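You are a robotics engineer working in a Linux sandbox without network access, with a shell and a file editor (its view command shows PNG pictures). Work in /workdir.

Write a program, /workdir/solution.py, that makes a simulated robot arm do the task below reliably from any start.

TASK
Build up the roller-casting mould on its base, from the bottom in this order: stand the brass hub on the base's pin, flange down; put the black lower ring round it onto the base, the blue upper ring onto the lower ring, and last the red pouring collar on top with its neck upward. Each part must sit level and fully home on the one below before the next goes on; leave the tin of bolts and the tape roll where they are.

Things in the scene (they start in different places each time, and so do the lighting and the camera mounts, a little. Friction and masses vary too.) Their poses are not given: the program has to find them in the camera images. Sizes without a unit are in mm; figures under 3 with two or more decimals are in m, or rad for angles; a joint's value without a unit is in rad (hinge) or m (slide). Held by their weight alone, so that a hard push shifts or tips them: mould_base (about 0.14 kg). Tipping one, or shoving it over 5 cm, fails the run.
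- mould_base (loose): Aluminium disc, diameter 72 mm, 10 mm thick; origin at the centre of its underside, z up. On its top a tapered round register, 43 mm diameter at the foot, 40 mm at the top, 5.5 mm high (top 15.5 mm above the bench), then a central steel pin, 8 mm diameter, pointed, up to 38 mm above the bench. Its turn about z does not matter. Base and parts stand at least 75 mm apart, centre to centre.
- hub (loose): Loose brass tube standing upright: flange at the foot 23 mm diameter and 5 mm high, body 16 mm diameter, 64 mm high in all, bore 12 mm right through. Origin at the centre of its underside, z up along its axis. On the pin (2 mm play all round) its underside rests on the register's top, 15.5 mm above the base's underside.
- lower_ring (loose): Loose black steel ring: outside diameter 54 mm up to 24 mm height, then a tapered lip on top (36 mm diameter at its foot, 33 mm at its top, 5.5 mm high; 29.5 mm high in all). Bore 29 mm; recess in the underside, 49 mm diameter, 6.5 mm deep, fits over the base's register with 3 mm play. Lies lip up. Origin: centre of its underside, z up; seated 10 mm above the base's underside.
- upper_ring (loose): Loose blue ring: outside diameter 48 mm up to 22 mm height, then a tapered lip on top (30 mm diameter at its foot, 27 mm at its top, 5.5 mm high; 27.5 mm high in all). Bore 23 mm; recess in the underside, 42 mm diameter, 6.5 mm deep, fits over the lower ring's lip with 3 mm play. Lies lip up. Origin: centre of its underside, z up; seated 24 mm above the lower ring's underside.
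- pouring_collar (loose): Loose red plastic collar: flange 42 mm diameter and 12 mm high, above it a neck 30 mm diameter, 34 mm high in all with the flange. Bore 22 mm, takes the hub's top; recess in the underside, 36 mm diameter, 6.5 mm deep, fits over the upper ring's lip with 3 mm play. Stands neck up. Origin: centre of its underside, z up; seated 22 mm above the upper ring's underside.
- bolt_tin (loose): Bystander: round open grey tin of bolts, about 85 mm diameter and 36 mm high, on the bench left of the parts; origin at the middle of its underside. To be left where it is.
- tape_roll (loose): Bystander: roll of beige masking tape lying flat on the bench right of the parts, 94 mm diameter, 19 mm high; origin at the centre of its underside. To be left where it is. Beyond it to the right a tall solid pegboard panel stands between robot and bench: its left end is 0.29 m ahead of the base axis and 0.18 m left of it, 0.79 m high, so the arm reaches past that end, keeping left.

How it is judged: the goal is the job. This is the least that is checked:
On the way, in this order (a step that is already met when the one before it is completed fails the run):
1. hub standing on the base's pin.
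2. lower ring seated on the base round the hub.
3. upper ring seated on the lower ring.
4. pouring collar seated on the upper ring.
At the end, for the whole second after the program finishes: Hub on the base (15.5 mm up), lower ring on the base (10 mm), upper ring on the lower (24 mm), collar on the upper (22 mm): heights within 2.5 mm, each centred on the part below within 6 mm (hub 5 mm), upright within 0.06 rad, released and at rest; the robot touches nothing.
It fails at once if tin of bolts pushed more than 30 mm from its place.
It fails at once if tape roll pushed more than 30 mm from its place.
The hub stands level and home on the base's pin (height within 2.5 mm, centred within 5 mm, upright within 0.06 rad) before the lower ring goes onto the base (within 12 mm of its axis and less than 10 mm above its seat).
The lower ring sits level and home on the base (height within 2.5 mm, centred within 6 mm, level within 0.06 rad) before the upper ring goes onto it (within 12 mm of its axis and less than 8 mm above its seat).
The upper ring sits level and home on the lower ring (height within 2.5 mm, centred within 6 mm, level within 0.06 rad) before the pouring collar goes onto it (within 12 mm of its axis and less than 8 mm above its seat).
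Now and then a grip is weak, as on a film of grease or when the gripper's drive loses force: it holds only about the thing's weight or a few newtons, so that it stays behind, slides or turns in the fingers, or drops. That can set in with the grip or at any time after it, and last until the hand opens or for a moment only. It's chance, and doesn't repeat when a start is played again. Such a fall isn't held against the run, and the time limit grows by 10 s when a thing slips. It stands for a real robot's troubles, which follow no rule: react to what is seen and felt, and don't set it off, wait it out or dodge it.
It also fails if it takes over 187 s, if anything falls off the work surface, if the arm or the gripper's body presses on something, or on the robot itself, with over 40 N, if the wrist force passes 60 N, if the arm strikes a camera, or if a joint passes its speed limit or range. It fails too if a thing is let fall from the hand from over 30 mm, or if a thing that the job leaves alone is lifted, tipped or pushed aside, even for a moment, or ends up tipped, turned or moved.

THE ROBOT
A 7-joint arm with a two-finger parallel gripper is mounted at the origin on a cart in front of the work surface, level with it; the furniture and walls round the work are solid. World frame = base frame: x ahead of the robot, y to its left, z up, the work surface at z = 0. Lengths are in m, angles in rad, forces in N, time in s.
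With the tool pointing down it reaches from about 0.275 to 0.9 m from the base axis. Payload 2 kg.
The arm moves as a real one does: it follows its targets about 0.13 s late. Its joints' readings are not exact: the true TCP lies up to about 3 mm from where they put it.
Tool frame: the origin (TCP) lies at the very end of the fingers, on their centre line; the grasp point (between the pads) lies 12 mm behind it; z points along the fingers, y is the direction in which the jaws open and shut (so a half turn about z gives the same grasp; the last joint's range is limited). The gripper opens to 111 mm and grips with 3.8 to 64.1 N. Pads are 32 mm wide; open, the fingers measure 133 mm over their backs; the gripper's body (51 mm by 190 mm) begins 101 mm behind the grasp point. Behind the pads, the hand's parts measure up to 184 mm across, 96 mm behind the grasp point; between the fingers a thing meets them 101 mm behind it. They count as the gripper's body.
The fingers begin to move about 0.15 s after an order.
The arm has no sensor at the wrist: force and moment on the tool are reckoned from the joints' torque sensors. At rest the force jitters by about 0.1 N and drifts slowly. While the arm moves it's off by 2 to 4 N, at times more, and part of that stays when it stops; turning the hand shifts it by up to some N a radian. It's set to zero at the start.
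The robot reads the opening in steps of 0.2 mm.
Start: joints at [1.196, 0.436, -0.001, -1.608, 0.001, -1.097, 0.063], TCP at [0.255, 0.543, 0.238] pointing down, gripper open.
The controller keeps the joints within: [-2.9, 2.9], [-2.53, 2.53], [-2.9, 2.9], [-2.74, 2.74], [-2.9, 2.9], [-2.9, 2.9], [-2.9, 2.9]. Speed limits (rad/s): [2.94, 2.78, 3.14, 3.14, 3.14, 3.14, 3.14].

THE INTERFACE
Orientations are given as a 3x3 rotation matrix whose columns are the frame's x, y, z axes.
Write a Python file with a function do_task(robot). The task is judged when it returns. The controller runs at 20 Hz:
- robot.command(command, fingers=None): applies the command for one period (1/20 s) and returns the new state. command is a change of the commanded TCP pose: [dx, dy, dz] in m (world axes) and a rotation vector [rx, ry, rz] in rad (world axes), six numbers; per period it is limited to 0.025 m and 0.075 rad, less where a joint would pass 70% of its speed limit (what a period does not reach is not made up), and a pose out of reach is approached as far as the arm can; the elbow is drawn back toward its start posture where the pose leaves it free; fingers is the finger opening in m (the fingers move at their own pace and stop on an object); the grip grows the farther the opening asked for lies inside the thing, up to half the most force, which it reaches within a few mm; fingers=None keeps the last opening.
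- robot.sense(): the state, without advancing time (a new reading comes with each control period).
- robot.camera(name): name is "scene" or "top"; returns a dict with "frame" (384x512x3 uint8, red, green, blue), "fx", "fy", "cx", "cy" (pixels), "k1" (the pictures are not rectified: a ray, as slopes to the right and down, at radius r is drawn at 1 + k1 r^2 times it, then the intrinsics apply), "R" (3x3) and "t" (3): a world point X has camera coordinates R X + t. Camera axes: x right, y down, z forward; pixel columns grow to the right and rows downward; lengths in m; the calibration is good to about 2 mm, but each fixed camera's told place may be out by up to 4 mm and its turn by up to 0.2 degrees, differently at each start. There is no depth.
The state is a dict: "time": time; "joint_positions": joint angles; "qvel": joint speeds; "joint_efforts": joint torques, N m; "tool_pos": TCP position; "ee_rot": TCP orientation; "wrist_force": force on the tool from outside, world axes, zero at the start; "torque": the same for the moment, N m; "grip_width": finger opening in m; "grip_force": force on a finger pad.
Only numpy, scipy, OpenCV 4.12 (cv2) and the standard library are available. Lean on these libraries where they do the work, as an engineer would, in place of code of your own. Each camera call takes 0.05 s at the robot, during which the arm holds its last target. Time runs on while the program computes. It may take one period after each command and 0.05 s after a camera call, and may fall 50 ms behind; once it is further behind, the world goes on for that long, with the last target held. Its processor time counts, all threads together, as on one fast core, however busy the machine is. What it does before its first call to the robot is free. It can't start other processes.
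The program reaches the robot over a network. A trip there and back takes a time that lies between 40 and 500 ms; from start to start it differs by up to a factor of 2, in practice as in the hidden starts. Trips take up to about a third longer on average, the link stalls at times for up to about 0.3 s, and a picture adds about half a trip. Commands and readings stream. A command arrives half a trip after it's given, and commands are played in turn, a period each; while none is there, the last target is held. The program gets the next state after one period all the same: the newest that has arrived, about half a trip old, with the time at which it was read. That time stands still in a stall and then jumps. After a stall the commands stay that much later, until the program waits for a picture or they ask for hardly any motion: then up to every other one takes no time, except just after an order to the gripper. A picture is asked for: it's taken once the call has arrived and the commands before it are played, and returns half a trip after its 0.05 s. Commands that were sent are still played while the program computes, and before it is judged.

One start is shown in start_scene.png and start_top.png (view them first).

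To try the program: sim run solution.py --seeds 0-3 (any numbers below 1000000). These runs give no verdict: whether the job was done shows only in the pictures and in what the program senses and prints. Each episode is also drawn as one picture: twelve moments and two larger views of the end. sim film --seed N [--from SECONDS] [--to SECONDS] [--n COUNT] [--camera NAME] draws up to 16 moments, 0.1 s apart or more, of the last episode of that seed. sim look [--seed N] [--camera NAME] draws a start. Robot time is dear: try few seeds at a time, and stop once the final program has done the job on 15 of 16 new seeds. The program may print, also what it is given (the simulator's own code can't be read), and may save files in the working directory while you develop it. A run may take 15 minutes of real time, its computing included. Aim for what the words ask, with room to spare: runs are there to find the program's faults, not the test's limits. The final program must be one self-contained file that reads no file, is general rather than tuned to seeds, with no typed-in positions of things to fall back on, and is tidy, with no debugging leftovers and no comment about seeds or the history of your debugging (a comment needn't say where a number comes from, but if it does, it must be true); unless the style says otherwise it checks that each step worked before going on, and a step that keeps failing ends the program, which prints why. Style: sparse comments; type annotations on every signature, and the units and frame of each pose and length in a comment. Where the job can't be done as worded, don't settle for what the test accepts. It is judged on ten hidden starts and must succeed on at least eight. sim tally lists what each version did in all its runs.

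View /workdir/start_scene.png

View /workdir/start_top.png

```bash
cd /workdir; ls -la; sim --help; sim run --help; sim look --help; sim film --help; nproc; python3 -c "import cv2,scipy,numpy;print(cv2.__version__,scipy.__version__,numpy.__version__)"
```

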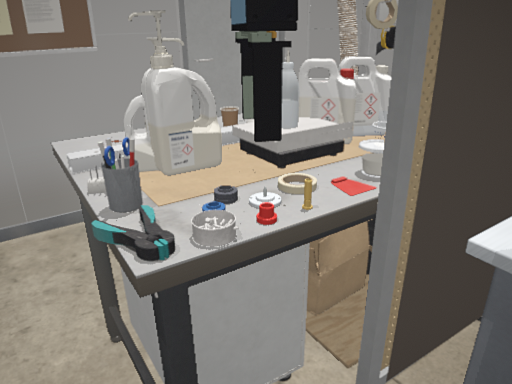

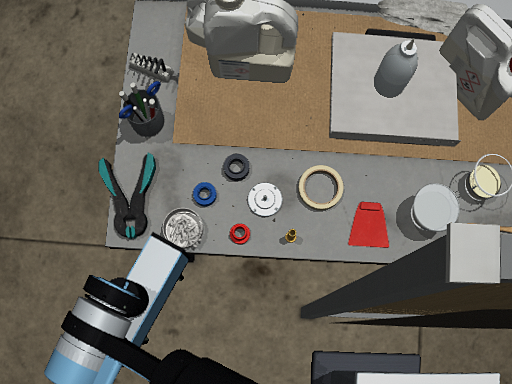

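```text
total 544
drwxr-xr-x  3 agent agent   4096 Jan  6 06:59 .
drwxr-xr-x 23 root  root    4096 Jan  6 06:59 ..
drwxr-xr-x  2 agent agent   4096 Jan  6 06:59 pics
-rw-r--r--  1 agent agent 234541 Jan  1  1970 start_scene.png
-rw-r--r--  1 agent agent 307112 Jan  1  1970 start_top.png
usage: sim [-h] {run,look,film,tally} ...

positional arguments:
  {run,look,film,tally}

options:
  -h, --help            show this help message and exit
usage: sim run [-h] [--seeds SEEDS] [--film] program

positional arguments:
  program

options:
  -h, --help     show this help message and exit
  --seeds SEEDS
  --film
usage: sim look [-h] [--seed SEED] [--camera CAMERA]

options:
  -h, --help       show this help message and exit
  --seed SEED
  --camera CAMERA
usage: sim film [-h] [--seed SEED] [--from START] [--to STOP] [--n N]
                [--camera CAMERA]

options:
  -h, --help       show this help message and exit
  --seed SEED
  --from START
  --to STOP
  --n N
  --camera CAMERA
4
4.12.0 1.16.1 2.3.5
```

```bash
cd /workdir; mkdir -p data; cat > probe.py <<'E'
import numpy as np, pickle, time, os
def do_task(robot):
    s=robot.sense()
    print(s)
    d={'s':s}
    for n in ('top','scene'):
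        d[n]=robot.camera(n)
        print(n,{k:v for k,v in d[n].items() if k!='frame'})
    d['top2']=robot.camera('top')
    print(robot.sense()['time'])
    i=len(os.listdir('data'))
    pickle.dump(d,open(f'data/start_{int(time.time()*1000)}_{os.getpid()}.pkl','wb'))
E
sim run probe.py --seeds 0-1; ls data pics; sim look --seed 2 --camera top;
```

```text
seed 0: ran (3.33 s)
  peaks (forces smoothed over 0.04 s; joint_speed as a share of its limit): {'wrist_N': 0.02, 'joint_speed': 0.0}
  printed:
    {'time': 0.0, 'joint_positions': array([ 1.19639593e+00,  4.36296789e-01, -1.12508822e-03, -1.60900298e+00,
            7.23044708e-04, -1.09712582e+00,  6.30071220e-02]), 'qvel': array([-6.63320568e-04, -2.89626352e-04, -6.35095149e-04,  3.24355010e-04,
            2.31245293e-04,  2.62009293e-04,  3.13403568e-05]), 'joint_efforts': array([-4.44740553e-02, -4.49114486e+01, -2.04775299e+00,  1.39026747e+01,
           -7.18319603e-01,  6.17289992e-03,  4.38872647e-02]), 'tool_pos': array([0.25464476, 0.54280088, 0.23816319]), 'ee_rot': array([[ 4.24814788e-01,  9.05280168e-01, -4.61570044e-04],
           [ 9.05279895e-01, -4.24815023e-01, -7.13003531e-04],
           [-8.41549846e-04, -1.14955637e-04, -9.99999639e-01]]), 'wrist_force': array([0., 0., 0.]), 'torque': array([-0.00350505, -0.00226719, -0.00527215]), 'grip_force': 0.0, 'grip_width': 0.11115}
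    top {'fx': 646.9020223599754, 'fy': 646.9020223599754, 'cx': 254.82404157426672, 'cy': 194.4627491510278, 'k1': -0.3020270564457844, 'R': array([[ 0.00399196, -0.99998867,  0.00259486],
           [-0.980395  , -0.00442491, -0.19699257],
           [ 0.19700182, -0.0017576 , -0.98040155]]), 't': array([0.40814613, 0.50092654, 1.25171226])}
    scene {'fx': 398.01975815210506, 'fy': 398.01975815210506, 'cx': 252.50400565929712, 'cy': 193.75083806614896, 'k1': -0.06062905989106351, 'R': array([[-0.56835389, -0.82237317, -0.02600446],
           [-0.29137194,  0.23072747, -0.92836805],
           [ 0.76946491, -0.52006462, -0.37075132]]), 't': array([0.58015335, 0.08060097, 0.67715841])}
    1.775
seed 1: ran (2.88 s)
  peaks (forces smoothed over 0.04 s; joint_speed as a share of its limit): {'wrist_N': 0.02, 'joint_speed': 0.0}
  printed:
    {'time': 0.0, 'joint_positions': array([ 1.19640045e+00,  4.36300936e-01, -1.13139863e-03, -1.60900748e+00,
            7.24322944e-04, -1.09711385e+00,  6.29981782e-02]), 'qvel': array([-5.74585182e-04, -6.42702435e-05,  5.22630303e-04,  8.49309201e-04,
            3.07416346e-04, -1.98596636e-04,  2.05189152e-04]), 'joint_efforts': array([-3.80720914e-02, -4.48638119e+01, -2.02485229e+00,  1.39593809e+01,
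           -6.75885443e-01,  2.44687267e-02,  4.31414022e-02]), 'tool_pos': array([0.25464555, 0.54280154, 0.2381593 ]), 'ee_rot': array([[ 4.24808307e-01,  9.05283211e-01, -4.58922941e-04],
           [ 9.05282939e-01, -4.24808540e-01, -7.10477140e-04],
           [-8.38137411e-04, -1.13638517e-04, -9.99999642e-01]]), 'wrist_force': array([0., 0., 0.]), 'torque': array([ 0.00520261, -0.01190332,  0.00352172]), 'grip_force': 0.0, 'grip_width': 0.11115}
    top {'fx': 646.9020223599754, 'fy': 646.9020223599754, 'cx': 254.82404157426672, 'cy': 194.4627491510278, 'k1': -0.3020270564457844, 'R': array([[-0.0191096 , -0.99980619,  0.00473433],
           [-0.98478294,  0.01800395, -0.17285378],
           [ 0.17273504, -0.00796546, -0.98493612]]), 't': array([0.39946089, 0.46268109, 1.26284292])}
    scene {'fx': 398.01975815210506, 'fy': 398.01975815210506, 'cx': 252.50400565929712, 'cy': 193.75083806614896, 'k1': -0.06062905989106351, 'R': array([[-0.53566066, -0.84442103, -0.00455955],
           [-0.31416456,  0.20429723, -0.92712635],
           [ 0.78381649, -0.49519266, -0.37472115]]), 't': array([0.61945271, 0.10320091, 0.65929336])}
    1.3333
2 run
data:
start_1799218807220_869.pkl
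start_1799218808036_868.pkl

pics:
picture: /workdir/pics/look_1.png
```

```bash
cd /workdir; cat > probe.py <<'E'
import numpy as np, pickle, time, os
def do_task(robot):
    d={'s':robot.sense()}
    for n in ('top','scene'):
        d[n]=robot.camera(n)
    name=f'data/start_{int(time.time()*1000)}_{os.getpid()}.pkl'
    print(name, robot.sense()['time'])
    pickle.dump(d,open(name,'wb'))
E
sim run probe.py --seeds 2-9 | grep -v peaks
cat > v.py <<'E'
import pickle,glob,cv2,numpy as np
fs=sorted(glob.glob('data/start*.pkl'))
T=[];S=[]
for f in fs:
    d=pickle.load(open(f,'rb'))
    for n in('top','scene'):
        c=d[n]; print(n,(-c['R'].T@c['t']).round(3),end=' ')
    print()
    T.append(cv2.resize(d['top']['frame'][120:280,140:380,::-1],None,fx=2.5,fy=2.5,interpolation=cv2.INTER_CUBIC))
    S.append(cv2.resize(d['scene']['frame'][130:270,150:360,::-1],(600,400),interpolation=cv2.INTER_CUBIC))
for L,n in((T,'t'),(S,'s')):
    L=L+[L[0]*0]*(12-len(L))
    cv2.imwrite(f'{n}.png',np.vstack([np.hstack(L[i:i+3]) for i in range(0,12,3)]))
E
python3 v.py
```

View /workdir/t.png

View /workdir/s.png

```text
seed 2: ran (2.17 s)
  printed:
    data/start_1799218829594_919.pkl 0.75
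seed 3: ran (2.27 s)
  printed:
    data/start_1799218830546_920.pkl 0.8
seed 4: ran (2.32 s)
  printed:
    data/start_1799218831601_918.pkl 0.8917
seed 5: ran (2.24 s)
  printed:
    data/start_1799218831265_917.pkl 0.8333
seed 6: ran (2.16 s)
  printed:
    data/start_1799218837724_951.pkl 0.7417
seed 7: ran (2.23 s)
  printed:
    data/start_1799218839580_954.pkl 0.7917
seed 8: ran (2.52 s)
  printed:
    data/start_1799218840289_957.pkl 1.025
seed 9: ran (2.61 s)
  printed:
    data/start_1799218840794_960.pkl 1.1333
8 run
top [0.245 0.401 1.322] scene [-0.153  0.828  0.346] 
top [0.243 0.413 1.325] scene [-0.168  0.811  0.341] 
top [0.23  0.395 1.349] scene [-0.172  0.809  0.352] 
top [0.245 0.394 1.344] scene [-0.163  0.82   0.356] 
top [0.221 0.4   1.349] scene [-0.162  0.837  0.343] 
top [0.247 0.4   1.319] scene [-0.156  0.831  0.365] 
top [0.229 0.381 1.348] scene [-0.151  0.837  0.367] 
top [0.247 0.411 1.318] scene [-0.181  0.816  0.339] 
top [0.22  0.408 1.339] scene [-0.184  0.829  0.362] 
top [0.217 0.394 1.345] scene [-0.17   0.842  0.342]
```

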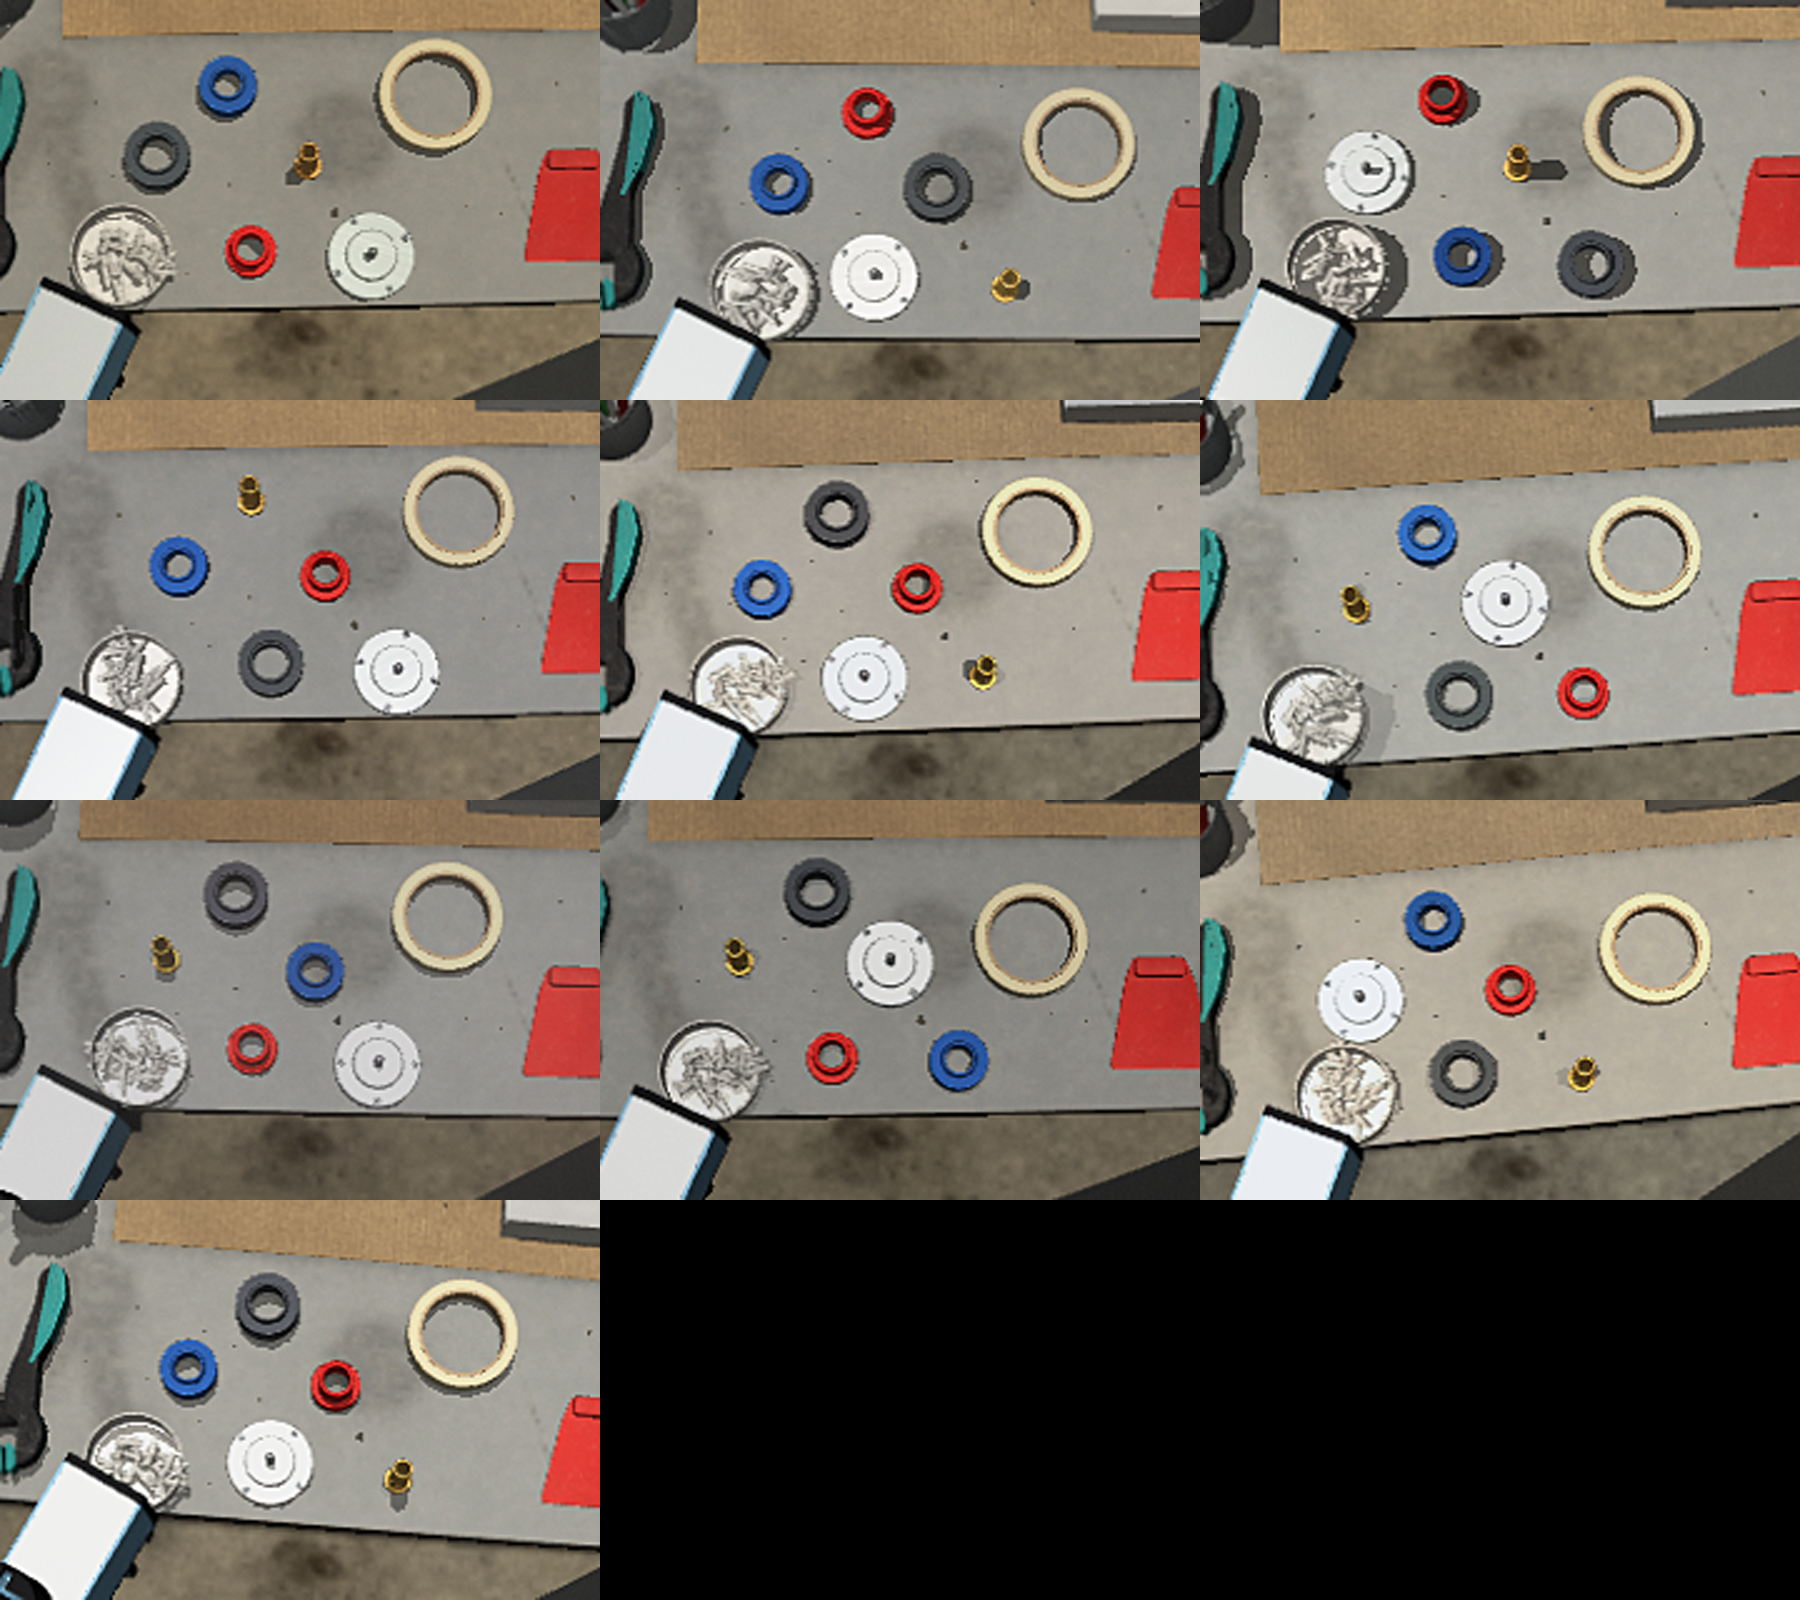

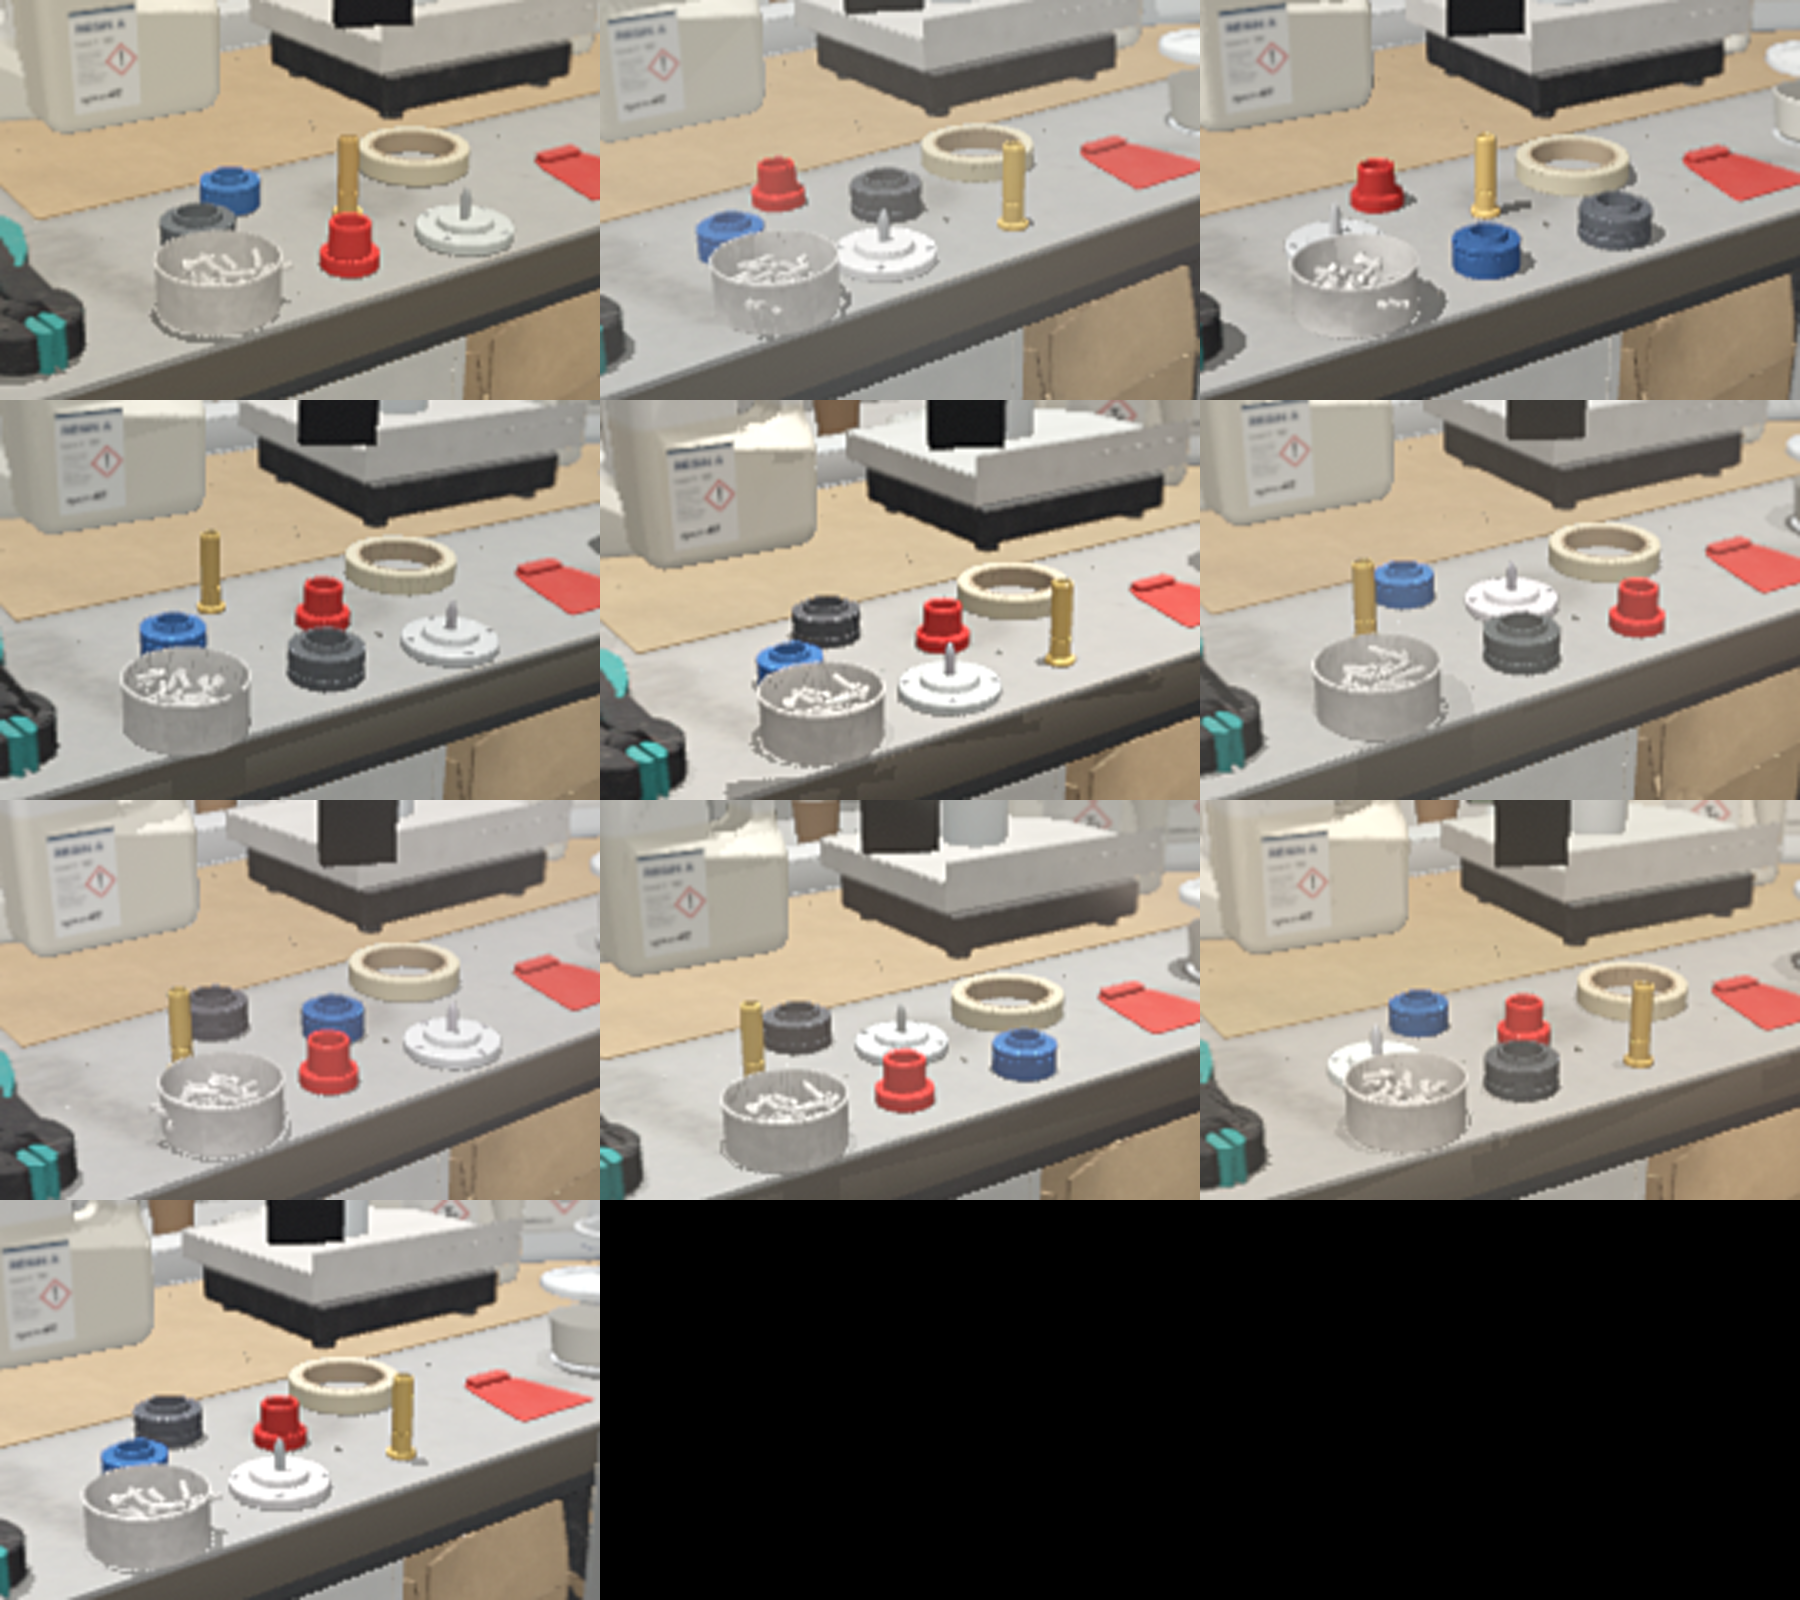

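```bash
cd /workdir; cat > v2.py <<'E'
import pickle,glob,cv2,numpy as np
fs=sorted(glob.glob('data/start*.pkl'))
def proj(c,X):
    q=X@c['R'].T+c['t']; p=q[...,:2]/q[...,2:]; p=p*(1+c['k1']*(p**2).sum(-1,keepdims=True))
    return p*[c['fx'],c['fy']]+[c['cx'],c['cy']]
d=pickle.load(open(fs[2],'rb'))
xs=np.arange(0.9,0.1,-.001); ys=np.arange(0.8,-0.1,-.001)
X=np.stack(np.broadcast_arrays(xs[:,None],ys[None],0.),-1)
m=proj(d['top'],X).astype(np.float32)
o=cv2.remap(d['top']['frame'][...,::-1],m[...,0],m[...,1],cv2.INTER_CUBIC)
for i in range(0,800,100): cv2.line(o,(0,i),(900,i),(0,255,0)); cv2.putText(o,f'x{xs[i]:.1f}',(0,i+14),0,.5,(0,255,255))
for i in range(0,900,100): cv2.line(o,(i,0),(i,800),(0,255,0)); cv2.putText(o,f'y{ys[i]:.1f}',(i,790),0,.5,(0,255,255))
cv2.imwrite('o.png',o)
a=cv2.resize(d['top']['frame'][140:255,170:330,::-1],None,fx=8,fy=8,interpolation=0)
b=cv2.resize(d['scene']['frame'][165:250,170:330,::-1],None,fx=8,fy=8,interpolation=0)
cv2.imwrite('z.png',np.vstack([a,b]))
for f in fs[:2]:
    d=pickle.load(open(f,'rb')); print((d['top']['frame'].astype(float)-d['top2']['frame']).std())
E
python3 v2.py
```

View /workdir/o.png

View /workdir/z.png

```text
1.500949887417553
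1.4754126071716918
```

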